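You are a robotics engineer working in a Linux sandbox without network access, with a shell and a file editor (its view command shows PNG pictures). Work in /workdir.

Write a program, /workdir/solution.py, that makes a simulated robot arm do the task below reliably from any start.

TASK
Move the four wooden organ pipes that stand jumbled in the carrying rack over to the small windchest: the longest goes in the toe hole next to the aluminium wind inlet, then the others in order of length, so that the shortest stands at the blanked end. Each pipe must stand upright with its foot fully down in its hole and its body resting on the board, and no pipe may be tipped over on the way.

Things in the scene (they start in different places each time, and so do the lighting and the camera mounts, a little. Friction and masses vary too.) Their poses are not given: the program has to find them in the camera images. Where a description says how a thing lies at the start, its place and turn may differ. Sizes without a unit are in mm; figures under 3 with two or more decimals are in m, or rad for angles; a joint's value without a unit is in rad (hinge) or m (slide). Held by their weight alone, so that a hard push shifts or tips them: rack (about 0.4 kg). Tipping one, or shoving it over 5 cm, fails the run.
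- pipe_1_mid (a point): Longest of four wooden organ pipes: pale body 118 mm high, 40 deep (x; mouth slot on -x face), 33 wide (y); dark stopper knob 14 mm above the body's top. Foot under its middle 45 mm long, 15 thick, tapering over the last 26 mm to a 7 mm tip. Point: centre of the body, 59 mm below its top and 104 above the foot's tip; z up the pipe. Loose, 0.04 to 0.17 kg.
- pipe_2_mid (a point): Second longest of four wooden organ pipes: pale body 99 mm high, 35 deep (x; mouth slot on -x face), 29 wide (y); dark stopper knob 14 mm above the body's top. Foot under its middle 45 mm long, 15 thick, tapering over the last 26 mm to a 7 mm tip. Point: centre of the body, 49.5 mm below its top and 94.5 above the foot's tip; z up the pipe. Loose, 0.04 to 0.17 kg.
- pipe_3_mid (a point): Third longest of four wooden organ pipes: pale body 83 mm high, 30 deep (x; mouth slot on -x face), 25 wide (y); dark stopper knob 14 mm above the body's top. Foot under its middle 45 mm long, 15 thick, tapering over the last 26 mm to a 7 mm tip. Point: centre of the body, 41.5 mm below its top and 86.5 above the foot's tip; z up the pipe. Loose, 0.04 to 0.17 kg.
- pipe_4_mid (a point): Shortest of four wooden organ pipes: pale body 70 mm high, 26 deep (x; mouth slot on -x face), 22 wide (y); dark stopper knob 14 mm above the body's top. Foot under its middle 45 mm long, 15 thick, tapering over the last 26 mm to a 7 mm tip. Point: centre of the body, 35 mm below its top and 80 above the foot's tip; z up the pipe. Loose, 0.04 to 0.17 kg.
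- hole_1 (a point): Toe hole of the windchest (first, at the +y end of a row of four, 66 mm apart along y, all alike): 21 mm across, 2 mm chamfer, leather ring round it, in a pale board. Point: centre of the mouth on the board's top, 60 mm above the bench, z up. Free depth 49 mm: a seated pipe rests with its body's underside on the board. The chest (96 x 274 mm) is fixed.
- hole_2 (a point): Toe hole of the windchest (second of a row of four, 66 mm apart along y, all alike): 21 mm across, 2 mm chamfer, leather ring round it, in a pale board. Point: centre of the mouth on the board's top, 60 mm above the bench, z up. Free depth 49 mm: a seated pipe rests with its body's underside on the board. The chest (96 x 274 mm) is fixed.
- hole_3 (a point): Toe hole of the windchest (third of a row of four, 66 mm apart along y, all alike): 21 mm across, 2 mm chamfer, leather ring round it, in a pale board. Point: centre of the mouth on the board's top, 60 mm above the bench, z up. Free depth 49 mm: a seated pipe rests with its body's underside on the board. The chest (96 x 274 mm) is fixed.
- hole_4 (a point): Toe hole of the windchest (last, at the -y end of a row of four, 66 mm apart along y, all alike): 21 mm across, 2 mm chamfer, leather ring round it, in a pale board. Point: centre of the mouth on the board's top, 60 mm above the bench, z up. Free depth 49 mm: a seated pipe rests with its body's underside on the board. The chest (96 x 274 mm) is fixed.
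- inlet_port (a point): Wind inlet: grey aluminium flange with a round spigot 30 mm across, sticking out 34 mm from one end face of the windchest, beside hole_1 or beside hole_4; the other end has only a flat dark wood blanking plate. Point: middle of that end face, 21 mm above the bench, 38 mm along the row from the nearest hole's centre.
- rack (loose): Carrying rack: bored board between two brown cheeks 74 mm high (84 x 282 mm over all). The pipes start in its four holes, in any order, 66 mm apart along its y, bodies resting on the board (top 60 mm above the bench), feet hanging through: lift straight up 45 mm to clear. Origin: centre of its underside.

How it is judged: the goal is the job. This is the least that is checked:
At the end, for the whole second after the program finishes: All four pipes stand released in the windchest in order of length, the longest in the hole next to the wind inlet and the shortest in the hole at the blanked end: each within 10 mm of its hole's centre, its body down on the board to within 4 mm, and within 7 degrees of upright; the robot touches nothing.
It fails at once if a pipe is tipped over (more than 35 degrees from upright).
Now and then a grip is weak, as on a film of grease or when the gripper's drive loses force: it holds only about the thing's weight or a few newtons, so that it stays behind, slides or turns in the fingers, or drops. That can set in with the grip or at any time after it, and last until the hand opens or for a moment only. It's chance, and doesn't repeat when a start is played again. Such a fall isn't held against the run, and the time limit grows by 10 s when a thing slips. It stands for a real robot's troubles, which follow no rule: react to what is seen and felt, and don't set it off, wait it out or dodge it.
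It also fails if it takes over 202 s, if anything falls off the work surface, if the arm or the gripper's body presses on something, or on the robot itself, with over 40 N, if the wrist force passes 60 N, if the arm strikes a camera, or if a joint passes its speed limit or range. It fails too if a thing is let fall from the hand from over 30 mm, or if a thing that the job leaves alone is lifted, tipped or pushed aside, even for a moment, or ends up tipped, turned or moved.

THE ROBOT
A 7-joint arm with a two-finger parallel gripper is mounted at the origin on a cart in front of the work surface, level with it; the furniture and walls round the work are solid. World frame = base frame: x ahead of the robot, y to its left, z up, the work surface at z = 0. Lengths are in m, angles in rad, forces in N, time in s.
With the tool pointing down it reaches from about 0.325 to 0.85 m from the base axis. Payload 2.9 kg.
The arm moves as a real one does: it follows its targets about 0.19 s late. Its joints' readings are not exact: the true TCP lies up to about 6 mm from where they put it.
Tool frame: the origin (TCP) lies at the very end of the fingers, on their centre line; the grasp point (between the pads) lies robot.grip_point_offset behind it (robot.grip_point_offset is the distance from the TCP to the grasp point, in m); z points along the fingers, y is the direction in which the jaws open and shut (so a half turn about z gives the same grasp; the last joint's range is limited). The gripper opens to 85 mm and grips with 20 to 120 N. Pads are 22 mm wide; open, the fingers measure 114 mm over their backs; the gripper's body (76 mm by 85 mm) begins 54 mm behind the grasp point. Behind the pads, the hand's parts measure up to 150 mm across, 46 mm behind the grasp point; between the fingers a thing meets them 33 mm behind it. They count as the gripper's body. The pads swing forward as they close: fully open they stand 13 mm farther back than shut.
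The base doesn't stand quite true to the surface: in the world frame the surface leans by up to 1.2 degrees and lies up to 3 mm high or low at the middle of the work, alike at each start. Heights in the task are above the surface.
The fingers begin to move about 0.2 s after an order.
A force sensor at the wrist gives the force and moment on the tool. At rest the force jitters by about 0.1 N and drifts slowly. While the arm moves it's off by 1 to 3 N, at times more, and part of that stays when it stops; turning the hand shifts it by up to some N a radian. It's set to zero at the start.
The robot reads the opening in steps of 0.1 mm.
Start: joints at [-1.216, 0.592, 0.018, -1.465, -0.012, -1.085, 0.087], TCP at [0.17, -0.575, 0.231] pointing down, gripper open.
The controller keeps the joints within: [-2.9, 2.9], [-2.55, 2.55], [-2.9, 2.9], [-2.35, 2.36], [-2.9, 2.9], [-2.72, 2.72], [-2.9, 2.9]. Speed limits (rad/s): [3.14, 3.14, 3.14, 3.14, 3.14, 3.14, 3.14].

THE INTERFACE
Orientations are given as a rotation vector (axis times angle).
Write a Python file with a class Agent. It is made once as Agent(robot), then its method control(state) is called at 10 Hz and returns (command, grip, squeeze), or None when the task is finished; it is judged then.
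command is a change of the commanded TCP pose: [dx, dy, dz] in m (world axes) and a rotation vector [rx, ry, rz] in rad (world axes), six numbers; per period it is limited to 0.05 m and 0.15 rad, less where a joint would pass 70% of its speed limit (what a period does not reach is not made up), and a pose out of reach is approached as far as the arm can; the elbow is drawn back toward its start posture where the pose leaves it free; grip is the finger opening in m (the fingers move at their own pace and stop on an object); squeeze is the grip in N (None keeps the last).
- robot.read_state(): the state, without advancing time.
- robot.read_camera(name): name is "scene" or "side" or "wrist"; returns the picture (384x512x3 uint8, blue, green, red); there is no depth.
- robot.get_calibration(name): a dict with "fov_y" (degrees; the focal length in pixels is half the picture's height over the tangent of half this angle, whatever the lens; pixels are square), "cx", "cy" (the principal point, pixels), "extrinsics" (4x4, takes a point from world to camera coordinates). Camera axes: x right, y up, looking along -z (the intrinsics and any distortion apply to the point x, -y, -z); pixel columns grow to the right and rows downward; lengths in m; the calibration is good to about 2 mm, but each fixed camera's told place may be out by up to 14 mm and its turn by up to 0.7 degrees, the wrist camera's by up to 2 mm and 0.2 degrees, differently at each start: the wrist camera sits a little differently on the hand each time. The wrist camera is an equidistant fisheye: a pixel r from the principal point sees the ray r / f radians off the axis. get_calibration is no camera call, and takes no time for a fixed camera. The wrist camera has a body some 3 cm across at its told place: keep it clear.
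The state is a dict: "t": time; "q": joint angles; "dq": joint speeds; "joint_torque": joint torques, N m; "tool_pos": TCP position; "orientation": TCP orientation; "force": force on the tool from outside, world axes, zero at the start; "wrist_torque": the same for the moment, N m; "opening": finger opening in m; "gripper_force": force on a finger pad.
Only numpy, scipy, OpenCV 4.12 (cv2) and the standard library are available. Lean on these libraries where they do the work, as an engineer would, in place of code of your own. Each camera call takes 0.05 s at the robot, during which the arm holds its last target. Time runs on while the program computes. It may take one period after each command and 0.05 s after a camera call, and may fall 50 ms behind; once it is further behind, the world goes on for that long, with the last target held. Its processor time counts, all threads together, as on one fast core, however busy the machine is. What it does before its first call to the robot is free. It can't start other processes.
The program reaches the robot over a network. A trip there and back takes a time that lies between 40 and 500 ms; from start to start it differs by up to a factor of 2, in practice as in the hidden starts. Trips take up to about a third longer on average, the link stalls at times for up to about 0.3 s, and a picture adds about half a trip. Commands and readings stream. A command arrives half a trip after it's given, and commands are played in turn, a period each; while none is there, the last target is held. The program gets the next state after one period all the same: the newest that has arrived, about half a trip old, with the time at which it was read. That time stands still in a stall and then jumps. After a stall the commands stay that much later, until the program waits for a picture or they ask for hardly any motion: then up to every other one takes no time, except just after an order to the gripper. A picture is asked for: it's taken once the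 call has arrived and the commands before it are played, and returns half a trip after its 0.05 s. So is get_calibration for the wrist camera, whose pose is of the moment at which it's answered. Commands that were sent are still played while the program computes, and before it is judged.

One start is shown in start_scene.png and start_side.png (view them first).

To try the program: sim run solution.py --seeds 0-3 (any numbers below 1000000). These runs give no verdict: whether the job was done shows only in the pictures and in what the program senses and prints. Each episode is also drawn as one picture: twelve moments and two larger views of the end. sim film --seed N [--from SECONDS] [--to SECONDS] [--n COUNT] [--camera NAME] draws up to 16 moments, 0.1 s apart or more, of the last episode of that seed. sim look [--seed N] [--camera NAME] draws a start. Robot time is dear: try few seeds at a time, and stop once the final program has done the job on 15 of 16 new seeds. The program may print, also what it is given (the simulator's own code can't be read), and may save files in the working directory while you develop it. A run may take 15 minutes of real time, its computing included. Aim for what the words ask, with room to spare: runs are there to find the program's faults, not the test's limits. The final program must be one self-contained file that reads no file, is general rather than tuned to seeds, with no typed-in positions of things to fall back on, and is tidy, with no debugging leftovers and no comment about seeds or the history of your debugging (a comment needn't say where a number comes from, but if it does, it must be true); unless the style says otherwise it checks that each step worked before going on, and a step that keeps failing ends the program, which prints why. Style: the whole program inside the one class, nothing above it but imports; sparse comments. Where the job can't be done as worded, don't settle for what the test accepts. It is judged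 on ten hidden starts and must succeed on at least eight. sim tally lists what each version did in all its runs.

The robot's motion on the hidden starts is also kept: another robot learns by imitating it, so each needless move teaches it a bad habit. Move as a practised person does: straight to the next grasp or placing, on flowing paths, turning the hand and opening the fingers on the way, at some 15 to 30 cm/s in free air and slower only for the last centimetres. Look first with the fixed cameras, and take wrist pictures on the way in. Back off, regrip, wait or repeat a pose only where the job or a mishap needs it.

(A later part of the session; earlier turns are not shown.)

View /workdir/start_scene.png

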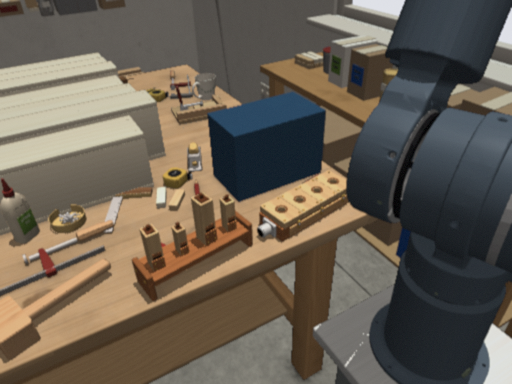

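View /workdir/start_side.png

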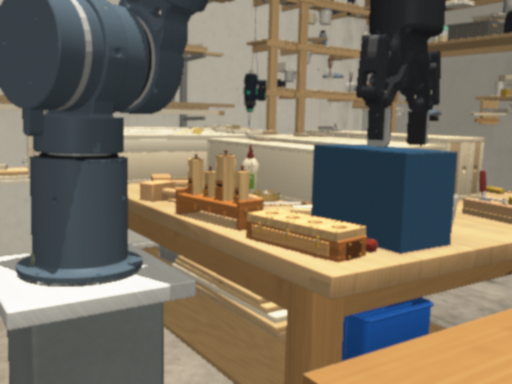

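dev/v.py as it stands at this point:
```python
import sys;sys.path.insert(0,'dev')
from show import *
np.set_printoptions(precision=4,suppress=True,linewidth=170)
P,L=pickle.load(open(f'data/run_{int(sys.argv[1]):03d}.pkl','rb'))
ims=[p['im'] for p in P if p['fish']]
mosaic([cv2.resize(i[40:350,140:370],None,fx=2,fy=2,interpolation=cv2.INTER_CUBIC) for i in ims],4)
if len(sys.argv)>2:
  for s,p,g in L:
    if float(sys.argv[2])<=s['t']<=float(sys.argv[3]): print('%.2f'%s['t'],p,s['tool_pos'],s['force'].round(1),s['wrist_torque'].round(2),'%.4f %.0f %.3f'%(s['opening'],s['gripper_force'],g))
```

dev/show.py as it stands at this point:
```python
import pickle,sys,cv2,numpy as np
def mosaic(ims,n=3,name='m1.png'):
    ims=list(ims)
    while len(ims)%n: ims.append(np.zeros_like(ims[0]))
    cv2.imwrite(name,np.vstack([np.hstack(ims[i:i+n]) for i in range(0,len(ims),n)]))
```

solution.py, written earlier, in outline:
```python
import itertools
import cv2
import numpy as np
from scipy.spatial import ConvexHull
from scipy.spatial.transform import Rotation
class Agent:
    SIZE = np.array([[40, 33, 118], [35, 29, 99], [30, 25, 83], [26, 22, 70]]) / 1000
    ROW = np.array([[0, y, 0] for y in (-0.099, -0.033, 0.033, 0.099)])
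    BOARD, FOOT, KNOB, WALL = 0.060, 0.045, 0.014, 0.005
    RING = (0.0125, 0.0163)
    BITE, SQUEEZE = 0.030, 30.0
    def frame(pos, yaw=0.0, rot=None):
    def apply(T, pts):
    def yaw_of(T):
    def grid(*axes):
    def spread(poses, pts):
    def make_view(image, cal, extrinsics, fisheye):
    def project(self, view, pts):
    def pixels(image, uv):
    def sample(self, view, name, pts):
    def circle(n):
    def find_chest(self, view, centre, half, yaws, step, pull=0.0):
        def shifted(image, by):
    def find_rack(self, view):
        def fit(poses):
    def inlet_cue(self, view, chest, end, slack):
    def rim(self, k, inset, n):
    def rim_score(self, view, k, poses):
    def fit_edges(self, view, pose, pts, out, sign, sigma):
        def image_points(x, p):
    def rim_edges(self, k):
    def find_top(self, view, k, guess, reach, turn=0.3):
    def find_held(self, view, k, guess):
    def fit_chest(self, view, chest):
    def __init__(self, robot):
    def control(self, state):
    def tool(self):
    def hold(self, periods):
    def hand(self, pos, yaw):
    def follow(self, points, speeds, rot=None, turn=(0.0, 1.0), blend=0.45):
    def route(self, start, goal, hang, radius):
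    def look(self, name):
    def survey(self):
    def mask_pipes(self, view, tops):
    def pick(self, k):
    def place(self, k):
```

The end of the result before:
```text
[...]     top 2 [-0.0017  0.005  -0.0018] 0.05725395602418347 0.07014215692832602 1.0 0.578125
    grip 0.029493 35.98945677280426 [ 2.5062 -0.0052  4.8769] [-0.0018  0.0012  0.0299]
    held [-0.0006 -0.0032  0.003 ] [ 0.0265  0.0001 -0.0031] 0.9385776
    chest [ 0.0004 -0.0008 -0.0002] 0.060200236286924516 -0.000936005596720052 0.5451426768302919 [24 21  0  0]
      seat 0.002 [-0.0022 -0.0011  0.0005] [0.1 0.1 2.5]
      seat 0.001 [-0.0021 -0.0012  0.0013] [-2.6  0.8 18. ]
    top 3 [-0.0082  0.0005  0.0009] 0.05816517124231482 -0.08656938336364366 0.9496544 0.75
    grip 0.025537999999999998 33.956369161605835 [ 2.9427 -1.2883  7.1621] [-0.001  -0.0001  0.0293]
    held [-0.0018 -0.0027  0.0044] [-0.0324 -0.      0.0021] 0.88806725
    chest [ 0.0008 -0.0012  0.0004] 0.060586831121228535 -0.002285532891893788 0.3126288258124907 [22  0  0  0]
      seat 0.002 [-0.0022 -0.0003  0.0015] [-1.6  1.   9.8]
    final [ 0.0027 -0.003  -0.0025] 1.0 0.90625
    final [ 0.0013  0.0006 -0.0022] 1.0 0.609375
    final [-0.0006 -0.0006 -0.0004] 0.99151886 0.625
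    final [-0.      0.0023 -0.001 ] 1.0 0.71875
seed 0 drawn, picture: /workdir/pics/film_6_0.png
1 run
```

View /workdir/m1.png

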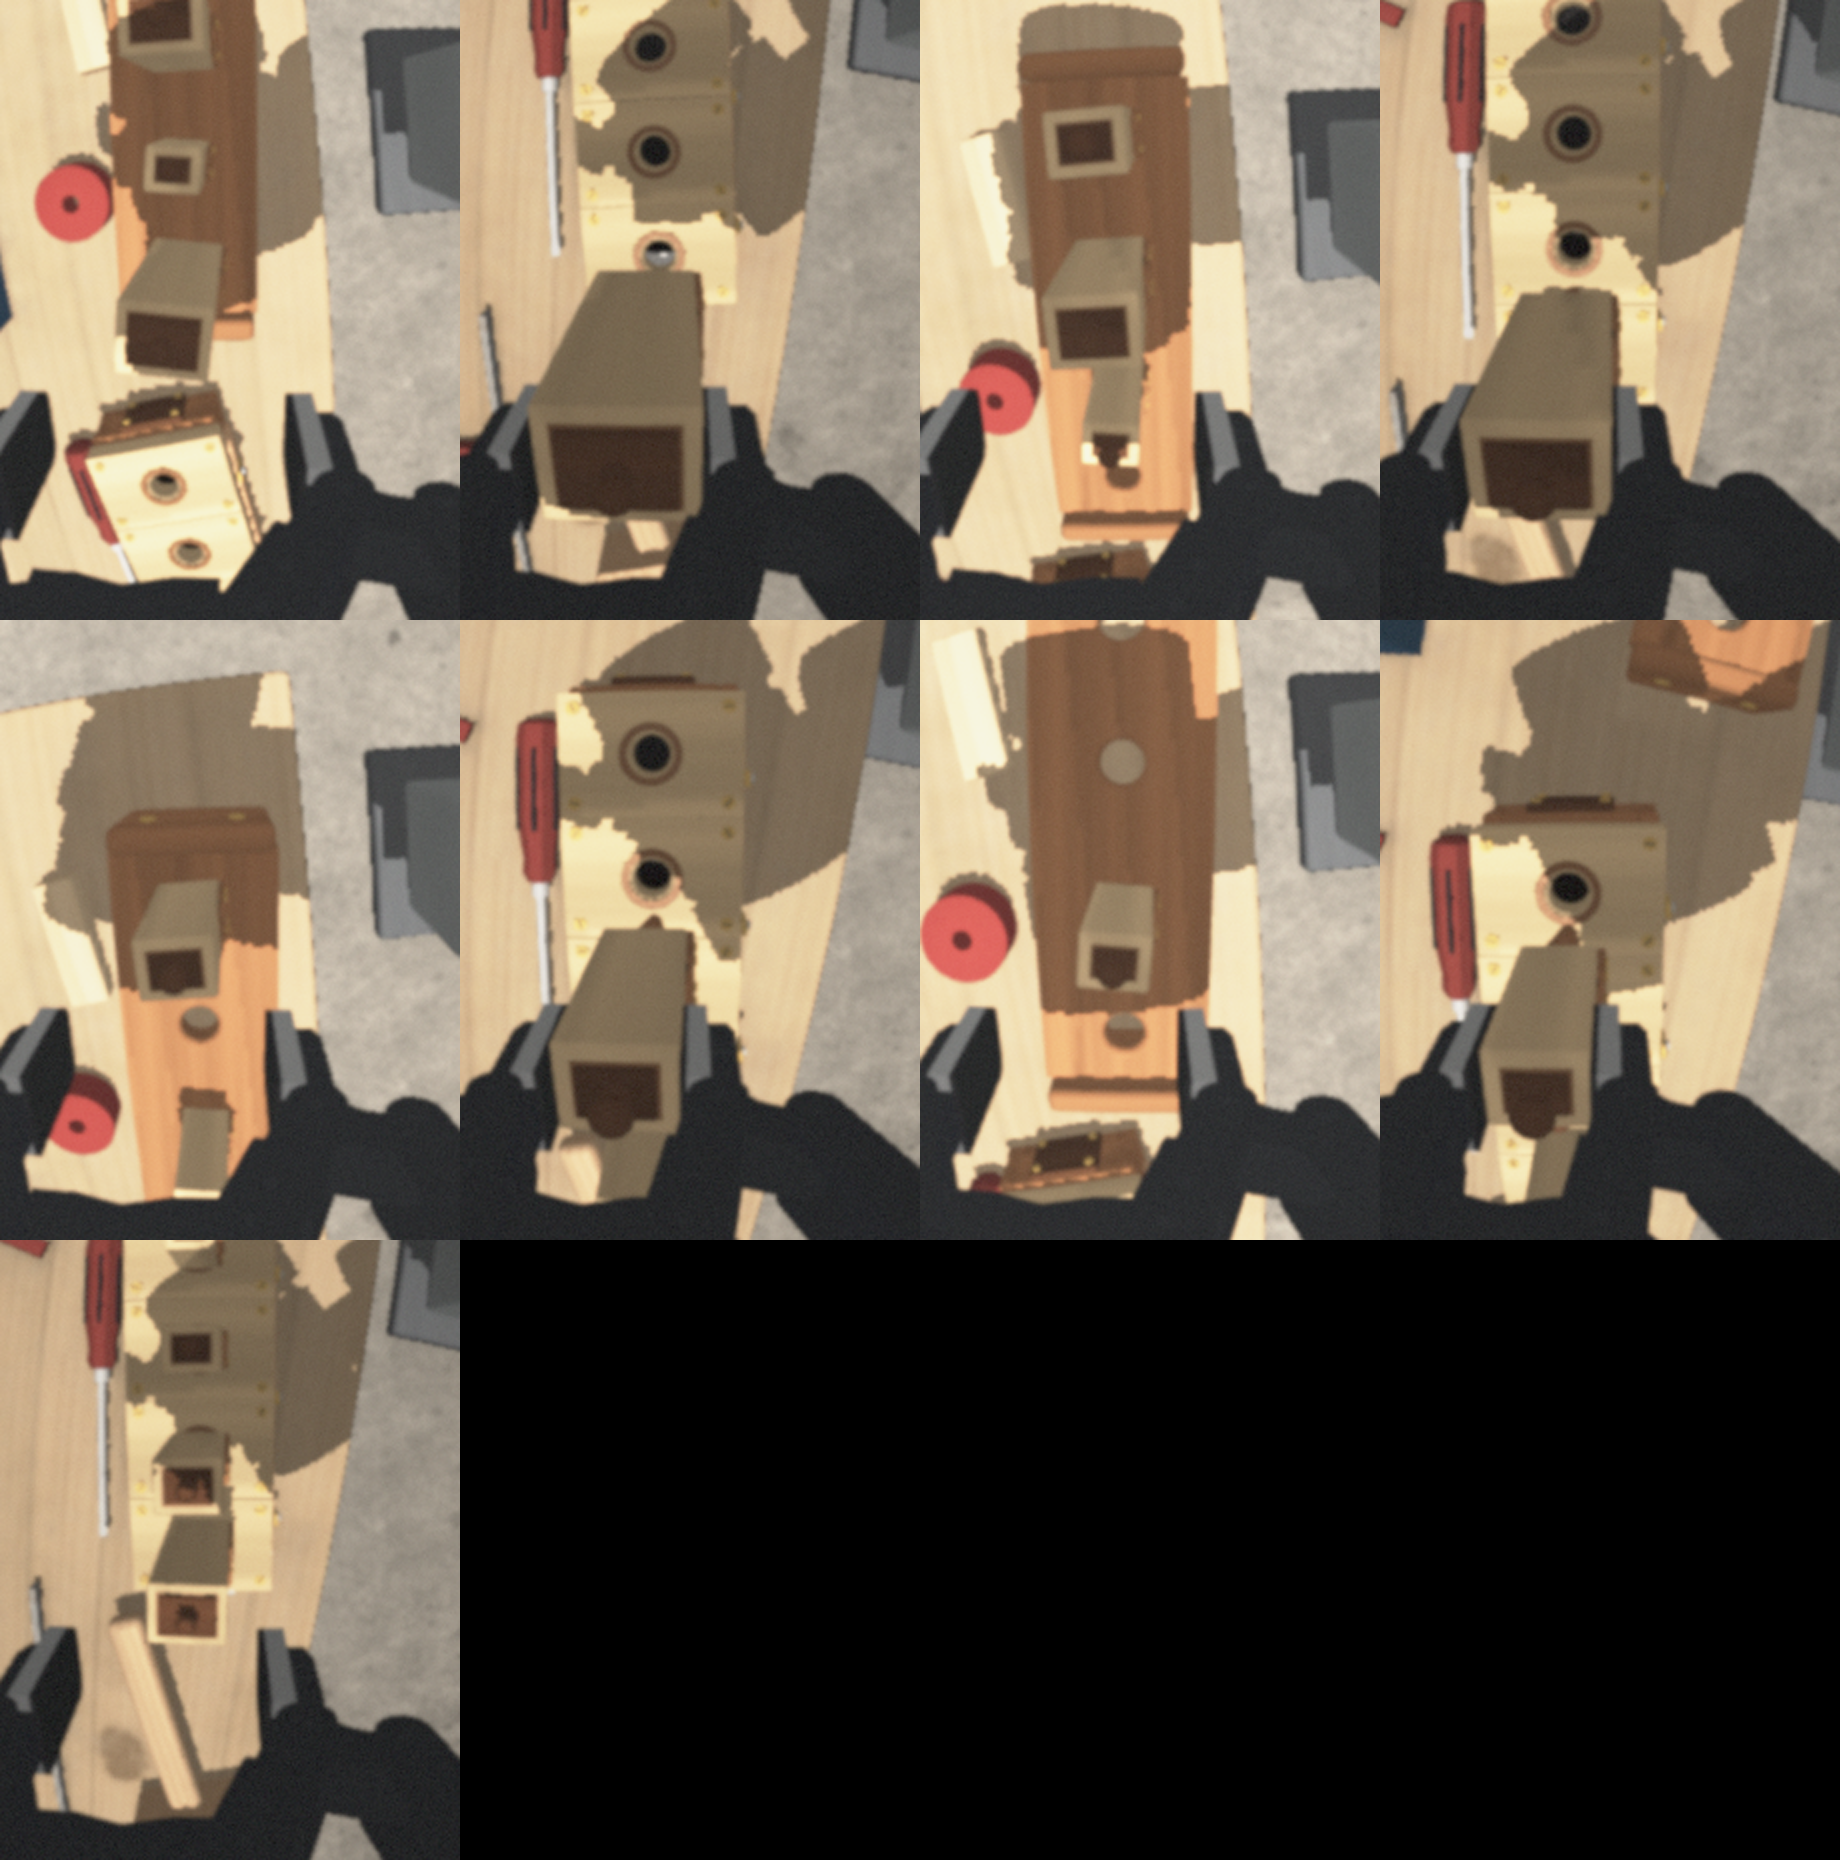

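```bash
cd /workdir; python3 dev/v.py 1 9.5 20; python3 -c "
import pickle,numpy as np
P,L=pickle.load(open('data/run_001.pkl','rb'))
print([(round(s['t'],1),s['force'].round().tolist()) for s,p,g in L if np.linalg.norm(s['force'])>15])"
```

View /workdir/pics/film_6_0.png

```text
9.58 [0.4712 0.4017 0.2451] [0.4679 0.3959 0.2818] [ 1.5 -0.5 -1.3] [-0.01 -0.04  0.  ] 0.0394 33 0.000
9.68 [0.4718 0.4042 0.2305] [0.4676 0.3962 0.2814] [ 1.5 -0.8 -1.1] [-0.02 -0.07 -0.  ] 0.0394 33 0.000
9.79 [0.4723 0.4061 0.2165] [0.4673 0.3959 0.2798] [ 1.1 -0.2 -1. ] [ 0.   -0.04  0.  ] 0.0394 33 0.000
9.88 [0.4725 0.4069 0.204 ] [0.4691 0.3964 0.2759] [ 0.6 -1.7 -0.9] [-0.12  0.03  0.01] 0.0394 33 0.000
9.97 [0.4725 0.4069 0.1944] [0.4721 0.4005 0.2664] [ 1.   0.2 -0.5] [ 0.02 -0.09 -0.01] 0.0394 33 0.000
10.07 [0.4725 0.4069 0.1874] [0.4708 0.4013 0.2498] [ 1.1  0.  -1.8] [-0.03 -0.02 -0.01] 0.0394 33 0.000
10.18 [0.4725 0.4069 0.1814] [0.4708 0.4032 0.2328] [ 1.3  0.2 -1.7] [-0.   -0.04  0.  ] 0.0394 33 0.000
10.28 [0.4725 0.4069 0.1755] [0.4712 0.4048 0.2199] [ 0.9 -0.6 -1.5] [ 0.   -0.04  0.01] 0.0394 33 0.000
10.39 [0.4725 0.4069 0.1695] [0.4716 0.4057 0.2057] [ 1.5 -0.  -2.1] [ 0.   -0.05  0.  ] 0.0394 33 0.000
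10.48 [0.4725 0.4069 0.1636] [0.4718 0.4057 0.1969] [ 2.1 -0.6 -1.5] [-0.03 -0.08 -0.  ] 0.0394 33 0.000
10.56 [0.4725 0.4069 0.1577] [0.4715 0.4061 0.1912] [ 1.4 -0.4 -1.5] [-0.01 -0.03 -0.  ] 0.0394 33 0.000
10.68 [0.4725 0.4069 0.1529] [0.4717 0.4065 0.1835] [ 1.8 -0.4 -0.8] [-0.01 -0.05  0.  ] 0.0394 33 0.000
10.78 [0.4725 0.4069 0.1496] [0.4715 0.4065 0.1775] [ 0.4 -1.2 -1. ] [-0.14  0.13  0.  ] 0.0394 33 0.000
10.88 [0.4725 0.4069 0.1481] [0.4711 0.4062 0.1712] [ 0.  -1.5 -0.4] [-0.36  0.4   0.  ] 0.0394 33 0.000
10.97 [0.4725 0.4069 0.1478] [0.4713 0.4061 0.1668] [-2.2 -3.   1.2] [-0.67  0.72 -0.01] 0.0394 33 0.000
11.07 [0.4725 0.4069 0.1478] [0.4712 0.4052 0.1595] [ 0.6 -3.5 -1.4] [-0.98  0.13 -0.01] 0.0394 33 0.000
11.18 [0.4725 0.4069 0.1478] [0.4713 0.4054 0.1542] [ 0.7 -3.9  0.2] [-1.22  0.08 -0.01] 0.0394 33 0.000
11.28 [0.4725 0.4069 0.1478] [0.4713 0.4057 0.1507] [ 0.9 -3.5  0. ] [-1.09  0.09 -0.  ] 0.0394 33 0.000
11.38 [0.4725 0.4069 0.1478] [0.4712 0.406  0.1491] [ 0.9 -3.5 -0.8] [-1.11  0.16 -0.01] 0.0394 32 0.000
11.47 [0.4725 0.4069 0.1478] [0.4713 0.4061 0.1489] [ 0.1 -4.4  3.5] [-1.29  0.39 -0.  ] 0.0394 33 0.000
11.57 [0.4725 0.4069 0.1468] [0.4713 0.4061 0.1489] [-0.1 -4.8  5.2] [-1.4   0.49 -0.01] 0.0394 33 0.000
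11.68 [0.4725 0.4069 0.1468] [0.4713 0.4061 0.1489] [ 0.  -4.6  7.5] [-1.39  0.5   0.  ] 0.0396 33 0.000
11.77 [0.4725 0.4069 0.1468] [0.4713 0.406  0.1488] [ 0.1 -4.6  8. ] [-1.32  0.47 -0.01] 0.0396 33 0.000
11.88 [0.4725 0.4069 0.1468] [0.4712 0.4059 0.1488] [ 0.4 -4.3  8.9] [-1.24  0.36 -0.01] 0.0396 34 0.000
11.98 [0.4725 0.4069 0.1468] [0.4713 0.4059 0.1488] [ 0.2 -4.3 11.8] [-1.25  0.53 -0.01] 0.0396 34 0.000
12.08 [0.4725 0.4069 0.1468] [0.4713 0.4058 0.1488] [-0.7 -4.6 16.6] [-1.28  0.8  -0.01] 0.0396 35 0.062
12.17 [0.4725 0.4069 0.1468] [0.4713 0.4058 0.1487] [-0.8 -4.5 18. ] [-1.25  0.86 -0.01] 0.0396 35 0.062
12.28 [0.4725 0.4069 0.1468] [0.4713 0.4057 0.1487] [-0.6 -4.3 18.8] [-1.2   0.81 -0.01] 0.0396 35 0.062
12.38 [0.4725 0.4069 0.1468] [0.4713 0.4057 0.1487] [-0.4 -3.9 19.5] [-1.15  0.77 -0.02] 0.0396 35 0.062
12.47 [0.4725 0.4069 0.1468] [0.4713 0.4057 0.1487] [-0.4 -3.8 20.2] [-1.08  0.72 -0.03] 0.0396 35 0.062
12.58 [0.4725 0.4069 0.1479] [0.4703 0.4065 0.1469] [ 2.1  0.1 -0.5] [ 0.01 -0.1   0.  ] 0.0466 0 0.057
12.68 [0.4725 0.4069 0.1552] [0.47   0.407  0.1464] [ 1.6 -0.3  0.3] [-0.01 -0.06 -0.01] 0.0600 0 0.057
12.76 [0.4725 0.4069 0.1704] [0.4697 0.4065 0.1458] [ 1.1 -0.4 -0.1] [-0.02 -0.02  0.01] 0.0620 0 0.057
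12.88 [0.4723 0.4042 0.1906] [0.4704 0.4058 0.146 ] [ 1.5 -0.2  0.2] [-0.01 -0.06  0.  ] 0.0620 0 0.057
12.97 [0.4718 0.3941 0.2077] [0.4702 0.4056 0.1459] [ 1.6 -0.4 -0. ] [-0.01 -0.05  0.  ] 0.0620 0 0.057
13.09 [0.4709 0.3762 0.217 ] [0.4717 0.4075 0.1472] [ 2.   0.3 -0.3] [ 0.03 -0.09 -0.01] 0.0572 0 0.057
13.18 [0.4695 0.3512 0.2193] [0.4703 0.4059 0.1497] [ 1.4 -0.  -1.2] [ 0.   -0.05  0.  ] 0.0570 0 0.057
13.28 [0.4681 0.3239 0.219 ] [0.4691 0.4041 0.1618] [ 1.2 -0.6 -1.9] [-0.03 -0.05 -0.  ] 0.0570 0 0.057
13.38 [0.4667 0.2966 0.2186] [0.4692 0.4046 0.1828] [2.2 0.1 0. ] [ 0.03 -0.09 -0.01] 0.0570 0 0.057
13.47 [0.4653 0.2693 0.2179] [0.4681 0.4007 0.2005] [-1.   0.7 -0.1] [0.05 0.09 0.  ] 0.0570 0 0.057
13.58 [0.4638 0.2421 0.2171] [0.4729 0.384  0.2175] [2.3 1.  1.9] [ 0.08 -0.12 -0.  ] 0.0570 0 0.057
13.68 [0.4624 0.2148 0.2164] [0.4686 0.3553 0.2211] [ 2.2 -0.1  0.2] [-0.   -0.07  0.  ] 0.0570 0 0.057
13.78 [0.461  0.1875 0.2156] [0.4663 0.3283 0.2223] [ 1.6 -0.3  0.7] [ 0.01 -0.06  0.01] 0.0570 0 0.057
13.88 [0.4595 0.1602 0.2148] [0.4654 0.3039 0.2225] [ 1.1 -0.2 -0.2] [ 0.   -0.06  0.01] 0.0570 0 0.057
13.98 [0.4581 0.133  0.214 ] [0.4639 0.2745 0.2221] [ 1.2 -0.5  1.2] [-0.01 -0.07 -0.  ] 0.0570 0 0.057
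14.07 [0.4567 0.1057 0.2132] [0.4627 0.2496 0.2216] [2.2 0.  1. ] [-0.   -0.06  0.01] 0.0570 0 0.057
14.18 [0.4552 0.0784 0.2125] [0.4612 0.2202 0.2209] [ 1.7 -0.1  0.3] [-0.01 -0.07 -0.01] 0.0570 0 0.057
14.28 [0.4538 0.0511 0.2117] [0.46   0.1953 0.2202] [ 2.2 -1.  -0.1] [-0.02 -0.07 -0.01] 0.0570 0 0.057
14.38 [0.4524 0.0238 0.2109] [0.4585 0.1658 0.2194] [ 2.5 -1.4  0.1] [-0.02 -0.08 -0.01] 0.0570 0 0.057
14.48 [ 0.4509 -0.0034  0.2101] [0.4572 0.1387 0.2187] [ 2.1 -0.3  0.3] [-0.03 -0.09  0.01] 0.0570 0 0.057
14.57 [ 0.4495 -0.0305  0.2093] [0.4559 0.1138 0.218 ] [ 2.4 -1.   0.2] [-0.03 -0.08 -0.  ] 0.0570 0 0.057
14.68 [ 0.4483 -0.0534  0.2087] [0.4545 0.0866 0.2172] [ 2.5 -0.8 -0.1] [-0.02 -0.1   0.  ] 0.0570 0 0.057
14.78 [ 0.4475 -0.0685  0.2083] [0.4532 0.0595 0.2164] [ 2.9 -1.1  1. ] [-0.03 -0.08  0.01] 0.0570 0 0.057
14.88 [ 0.4471 -0.0758  0.208 ] [0.4517 0.0301 0.2156] [ 2.2 -1.7 -0.7] [-0.03 -0.1   0.  ] 0.0570 0 0.057
14.98 [ 0.4471 -0.0769  0.208 ] [0.4503 0.003  0.2148] [ 2.2 -0.8 -0.6] [-0.03 -0.1   0.01] 0.0570 0 0.057
15.07 [ 0.4471 -0.0769  0.208 ] [ 0.4493 -0.0191  0.2149] [ 2.6 -1.   0.4] [-0.06 -0.1  -0.  ] 0.0570 0 0.057
15.18 [ 0.4471 -0.0769  0.208 ] [ 0.4471 -0.0462  0.2152] [ 2.8 -1.2 -0.1] [-0.09 -0.1   0.  ] 0.0570 0 0.057
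15.28 [ 0.4471 -0.0771  0.2068] [ 0.4449 -0.0625  0.2153] [ 2.7 -1.7 -0.1] [-0.1  -0.07  0.01] 0.0570 0 0.057
15.79 [ 0.4473 -0.0777  0.2003] [ 0.4444 -0.0784  0.2089] [ 3.2 -1.2 -0. ] [-0.05 -0.09  0.01] 0.0570 0 0.057
15.89 [ 0.4475 -0.0788  0.1882] [ 0.445  -0.0775  0.2086] [ 3.2 -0.9 -0.1] [-0.01 -0.12 -0.  ] 0.0570 0 0.057
15.97 [ 0.4477 -0.0795  0.1741] [ 0.4452 -0.0772  0.2084] [ 2.8 -0.8  0.1] [-0.04 -0.1  -0.  ] 0.0570 0 0.057
16.09 [ 0.4477 -0.0796  0.16  ] [ 0.446  -0.0772  0.208 ] [ 2.9 -0.9  0.3] [-0.03 -0.08  0.01] 0.0570 0 0.057
16.18 [ 0.4477 -0.0796  0.1464] [ 0.4485 -0.0776  0.2065] [ 2.6 -1.2  0.6] [-0.03 -0.08 -0.  ] 0.0570 0 0.057
16.29 [ 0.4477 -0.0796  0.136 ] [ 0.451  -0.0788  0.1994] [ 3.4 -1.5  0.9] [-0.03 -0.12  0.01] 0.0570 0 0.057
16.39 [ 0.4477 -0.0796  0.1299] [ 0.4487 -0.0802  0.1864] [ 2.1 -1.7  0.2] [-0.04 -0.08  0.  ] 0.0570 0 0.057
16.48 [ 0.4477 -0.0796  0.1272] [ 0.4476 -0.0807  0.1749] [ 2.4 -0.9 -0. ] [-0.02 -0.08 -0.  ] 0.0570 0 0.057
16.59 [ 0.4477 -0.0796  0.1267] [ 0.4477 -0.0809  0.1591] [ 2.4 -1.2 -0.5] [-0.03 -0.1  -0.  ] 0.0570 0 0.057
16.67 [ 0.4477 -0.0796  0.1267] [ 0.4475 -0.0809  0.1493] [ 2.6 -0.7  0.2] [-0.03 -0.09  0.01] 0.0570 0 0.000
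16.79 [ 0.4477 -0.0796  0.1267] [ 0.4466 -0.0806  0.1363] [ 2.6 -1.  -0.8] [-0.03 -0.09  0.01] 0.0570 0 0.000
16.88 [ 0.4477 -0.0796  0.1267] [ 0.4463 -0.0804  0.1313] [ 2.8 -0.9 -0.3] [-0.03 -0.09 -0.  ] 0.0570 0 0.000
16.97 [ 0.4477 -0.0796  0.1267] [ 0.4465 -0.0803  0.1287] [ 2.5 -1.2 -0.4] [-0.04 -0.08 -0.  ] 0.0570 0 0.000
17.09 [ 0.4477 -0.0796  0.1267] [ 0.447  -0.0802  0.128 ] [ 2.7 -1.   0.3] [-0.04 -0.09 -0.  ] 0.0570 0 0.000
17.19 [ 0.4477 -0.0796  0.1267] [ 0.447  -0.0801  0.1279] [ 2.7 -1.   0.1] [-0.03 -0.1   0.01] 0.0462 0 0.000
17.29 [ 0.4477 -0.0796  0.1271] [ 0.4473 -0.0801  0.128 ] [ 3.  -1.1 -0.2] [-0.02 -0.13 -0.01] 0.0345 31 0.000
17.39 [ 0.4477 -0.0796  0.1294] [ 0.4471 -0.0801  0.1279] [ 3. -1.  3.] [ 0.05 -0.1  -0.  ] 0.0345 31 0.000
17.48 [ 0.4477 -0.0796  0.137 ] [ 0.4471 -0.0801  0.1279] [ 2.7 -0.9  2.8] [ 0.01 -0.06 -0.  ] 0.0345 31 0.000
17.58 [ 0.4477 -0.0796  0.1515] [ 0.4472 -0.0802  0.1279] [ 2.1  0.1 13.3] [ 0.29  0.25 -0.  ] 0.0345 33 0.000
17.68 [ 0.4477 -0.0796  0.1721] [ 0.4472 -0.0802  0.1278] [ 1.8  0.4 16.1] [ 0.37  0.31 -0.02] 0.0345 33 0.000
17.79 [ 0.4477 -0.0793  0.1961] [ 0.4472 -0.0802  0.1278] [ 2.   0.4 15.8] [ 0.38  0.31 -0.  ] 0.0345 33 0.000
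17.89 [ 0.4478 -0.0783  0.2206] [ 0.4472 -0.0802  0.1279] [ 2.8  0.1 13.4] [ 0.28  0.08 -0.  ] 0.0345 33 0.000
17.98 [ 0.4479 -0.0763  0.2447] [ 0.4421 -0.0788  0.1301] [ 2.3 -0.7 -2.6] [-0.13 -0.25 -0.  ] 0.0345 31 0.000
18.08 [ 0.4484 -0.0702  0.2649] [ 0.4399 -0.0772  0.1436] [ 2.9 -0.3 -1.9] [-0.01 -0.1  -0.  ] 0.0345 31 0.000
18.18 [ 0.4492 -0.0576  0.278 ] [ 0.442  -0.0782  0.1643] [ 2.4 -1.9 -1.7] [-0.05 -0.12 -0.  ] 0.0345 31 0.000
18.28 [ 0.4505 -0.0387  0.2842] [ 0.4427 -0.0777  0.1875] [ 3.2 -1.2 -1. ] [-0.05 -0.11  0.  ] 0.0345 31 0.000
18.39 [ 0.4522 -0.015   0.285 ] [ 0.4436 -0.0764  0.2135] [ 2.9 -0.8  0. ] [-0.06 -0.1  -0.01] 0.0345 31 0.000
18.49 [0.4539 0.0094 0.2849] [ 0.4444 -0.0735  0.2366] [ 2.6 -1.4 -0.3] [-0.08 -0.11 -0.  ] 0.0345 31 0.000
18.60 [0.4556 0.0338 0.284 ] [ 0.4453 -0.0661  0.257 ] [ 1.9 -0.8 -0.1] [-0.07 -0.09  0.  ] 0.0345 31 0.000
18.68 [0.4572 0.0581 0.2823] [ 0.4455 -0.0573  0.268 ] [ 2.4 -1.3 -0.1] [-0.08 -0.09 -0.01] 0.0345 31 0.000
18.79 [0.4589 0.0823 0.2797] [ 0.4465 -0.0392  0.2755] [ 2.9 -1.7  0.6] [-0.1  -0.09 -0.  ] 0.0345 31 0.000
18.87 [0.4606 0.1066 0.2767] [ 0.4477 -0.0223  0.2772] [ 2.3 -0.2 -1. ] [-0.06 -0.1  -0.  ] 0.0345 31 0.000
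19.00 [0.4623 0.1308 0.2737] [0.4498 0.0092 0.2775] [ 2.2 -1.8 -0.9] [-0.04 -0.09 -0.  ] 0.0345 31 0.000
19.07 [0.464  0.1551 0.2707] [0.4511 0.0272 0.2774] [ 1.8 -1.2 -1.6] [-0.05 -0.09 -0.  ] 0.0345 31 0.000
19.20 [0.4656 0.1793 0.2677] [0.4533 0.0573 0.2781] [ 1.9 -1.  -0.1] [-0.03 -0.08 -0.01] 0.0345 31 0.000
19.29 [0.4673 0.2036 0.2647] [0.4547 0.0792 0.2781] [ 1.8 -1.  -0.3] [-0.03 -0.09  0.01] 0.0345 31 0.000
19.39 [0.469  0.2278 0.2617] [0.4557 0.103  0.2753] [ 2.  -0.7 -1.2] [-0.03 -0.07  0.  ] 0.0345 31 0.000
19.49 [0.4707 0.252  0.2587] [0.457  0.1267 0.2721] [ 2.3 -0.9 -0.9] [-0.03 -0.08  0.01] 0.0345 31 0.000
19.57 [0.4723 0.2763 0.2557] [0.4585 0.1466 0.2695] [ 2.2 -0.9 -0.7] [-0.03 -0.07 -0.  ] 0.0345 31 0.000
19.70 [0.474  0.3003 0.2527] [0.4613 0.1768 0.2656] [ 1.8 -0.8 -1.3] [-0.03 -0.06  0.01] 0.0345 31 0.000
19.78 [0.4754 0.3208 0.2502] [0.4636 0.1972 0.2631] [ 1.9 -0.3 -0.9] [-0.02 -0.07  0.  ] 0.0345 31 0.000
19.89 [0.4764 0.3343 0.2485] [0.4668 0.2228 0.2597] [ 0.8 -1.1 -0.8] [-0.04 -0.05 -0.  ] 0.0345 31 0.000
19.99 [0.4768 0.3408 0.2477] [0.4686 0.2463 0.2568] [ 1.8 -0.7 -0.6] [-0.03 -0.04 -0.  ] 0.0345 31 0.000
[(6.7, [7.0, -0.0, 13.0]), (6.8, [7.0, -0.0, 14.0]), (12.1, [-1.0, -5.0, 17.0]), (12.2, [-1.0, -5.0, 18.0]), (12.3, [-1.0, -4.0, 19.0]), (12.4, [-0.0, -4.0, 20.0]), (12.5, [-0.0, -4.0, 20.0]), (17.7, [2.0, 0.0, 16.0]), (17.8, [2.0, 0.0, 16.0]), (24.1, [-2.0, -5.0, 15.0]), (24.1, [-2.0, -5.0, 15.0]), (24.1, [-2.0, -5.0, 15.0]), (24.4, [-2.0, -4.0, 21.0]), (24.5, [-2.0, -4.0, 21.0]), (24.6, [-2.0, -4.0, 21.0]), (30.4, [1.0, 1.0, 16.0]), (30.4, [1.0, 1.0, 16.0]), (30.6, [1.0, 1.0, 16.0]), (36.5, [-1.0, 1.0, 17.0]), (36.6, [-1.0, 1.0, 18.0]), (36.7, [-1.0, 1.0, 19.0]), (36.9, [-1.0, 1.0, 19.0]), (36.9, [-0.0, 1.0, 19.0]), (45.5, [-1.0, -10.0, 13.0]), (45.6, [-2.0, -11.0, 15.0]), (45.7, [-1.0, -11.0, 16.0]), (45.8, [-1.0, -10.0, 14.0]), (45.9, [-1.0, -10.0, 12.0]), (46.0, [-1.0, -10.0, 12.0]), (46.1, [-3.0, -9.0, 24.0]), (46.2, [-3.0, -9.0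, 28.0]), (46.3, [-3.0, -9.0, 27.0]), (46.4, [-3.0, -9.0, 27.0]), (46.5, [-2.0, -9.0, 28.0])]
```

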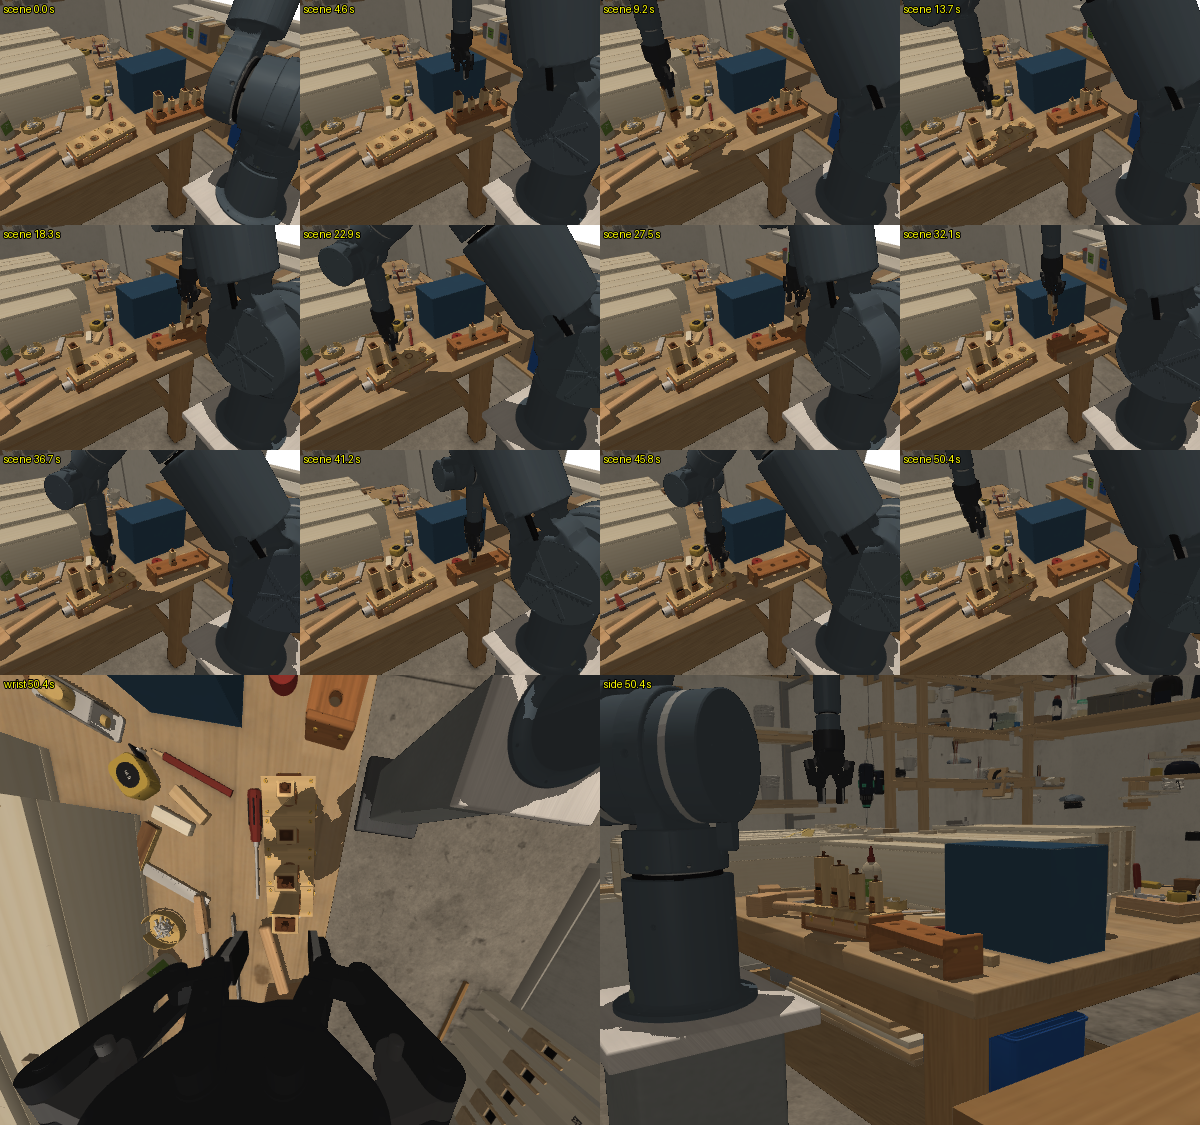

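```bash
cd /workdir; cat > dev/t4.py <<'E'
import sys;sys.path.insert(0,'dev');sys.path.insert(0,'.')
from show import *
from solution import *
np.set_printoptions(precision=2,suppress=True,linewidth=170)
A=Agent.__new__(Agent)
P,L=pickle.load(open(f'data/run_{int(sys.argv[1]):03d}.pkl','rb'))
W=[p for p in P if p['fish']];out=[]
for k in range(4):
    p=W[2*k+1];w=A.make_view(p['im'],p['cal'],p['ex'],True);A.state=p['st']
    g=A.tool()@p['held'];T,s=A.find_held(w,k,g)
    d,wd,h=A.SIZE[k]
    im=cv2.resize(np.clip(p['im']*1.6,0,255).astype('u1'),None,fx=6,fy=6,interpolation=cv2.INTER_CUBIC)
    pts=np.vstack([A.rim_edges(k)[0],A.grid(np.linspace(-.5,.5,8)*d,[-wd/2],[-h]),A.grid([-d/2,d/2],[-wd/2],np.linspace(-h,0,8)),[[0,0,-h-.045]]])
    for q in A.project(w,A.apply(T,pts)): cv2.circle(im,tuple(((q+.5)*6-.5).round().astype(int)),1,(0,255,0),-1)
    out.append(im[160*6:315*6,170*6:270*6])
    print(k,(np.linalg.inv(g)@T)[:3,3]*1e3,Rotation.from_matrix(g[:3,:3].T@T[:3,:3]).as_rotvec()*57.3,p['held'][:3,3]*1e3)
mosaic(out,4)
E
python3 dev/t4.py 1
```

View /workdir/m1.png

```text
0 [-2.69 -3.75  2.45] [1.17 0.01 0.02] [ -1.93   0.21 -29.51]
1 [-0.63  0.3   1.86] [0.26 0.01 0.06] [  0.8    2.26 -30.03]
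2 [-1.02 -3.09  3.05] [ 1.52  0.01 -0.18] [ -1.07   1.83 -29.9 ]
3 [-2.14 -2.39  4.43] [-1.86 -0.    0.12] [  0.25   0.98 -29.31]
```

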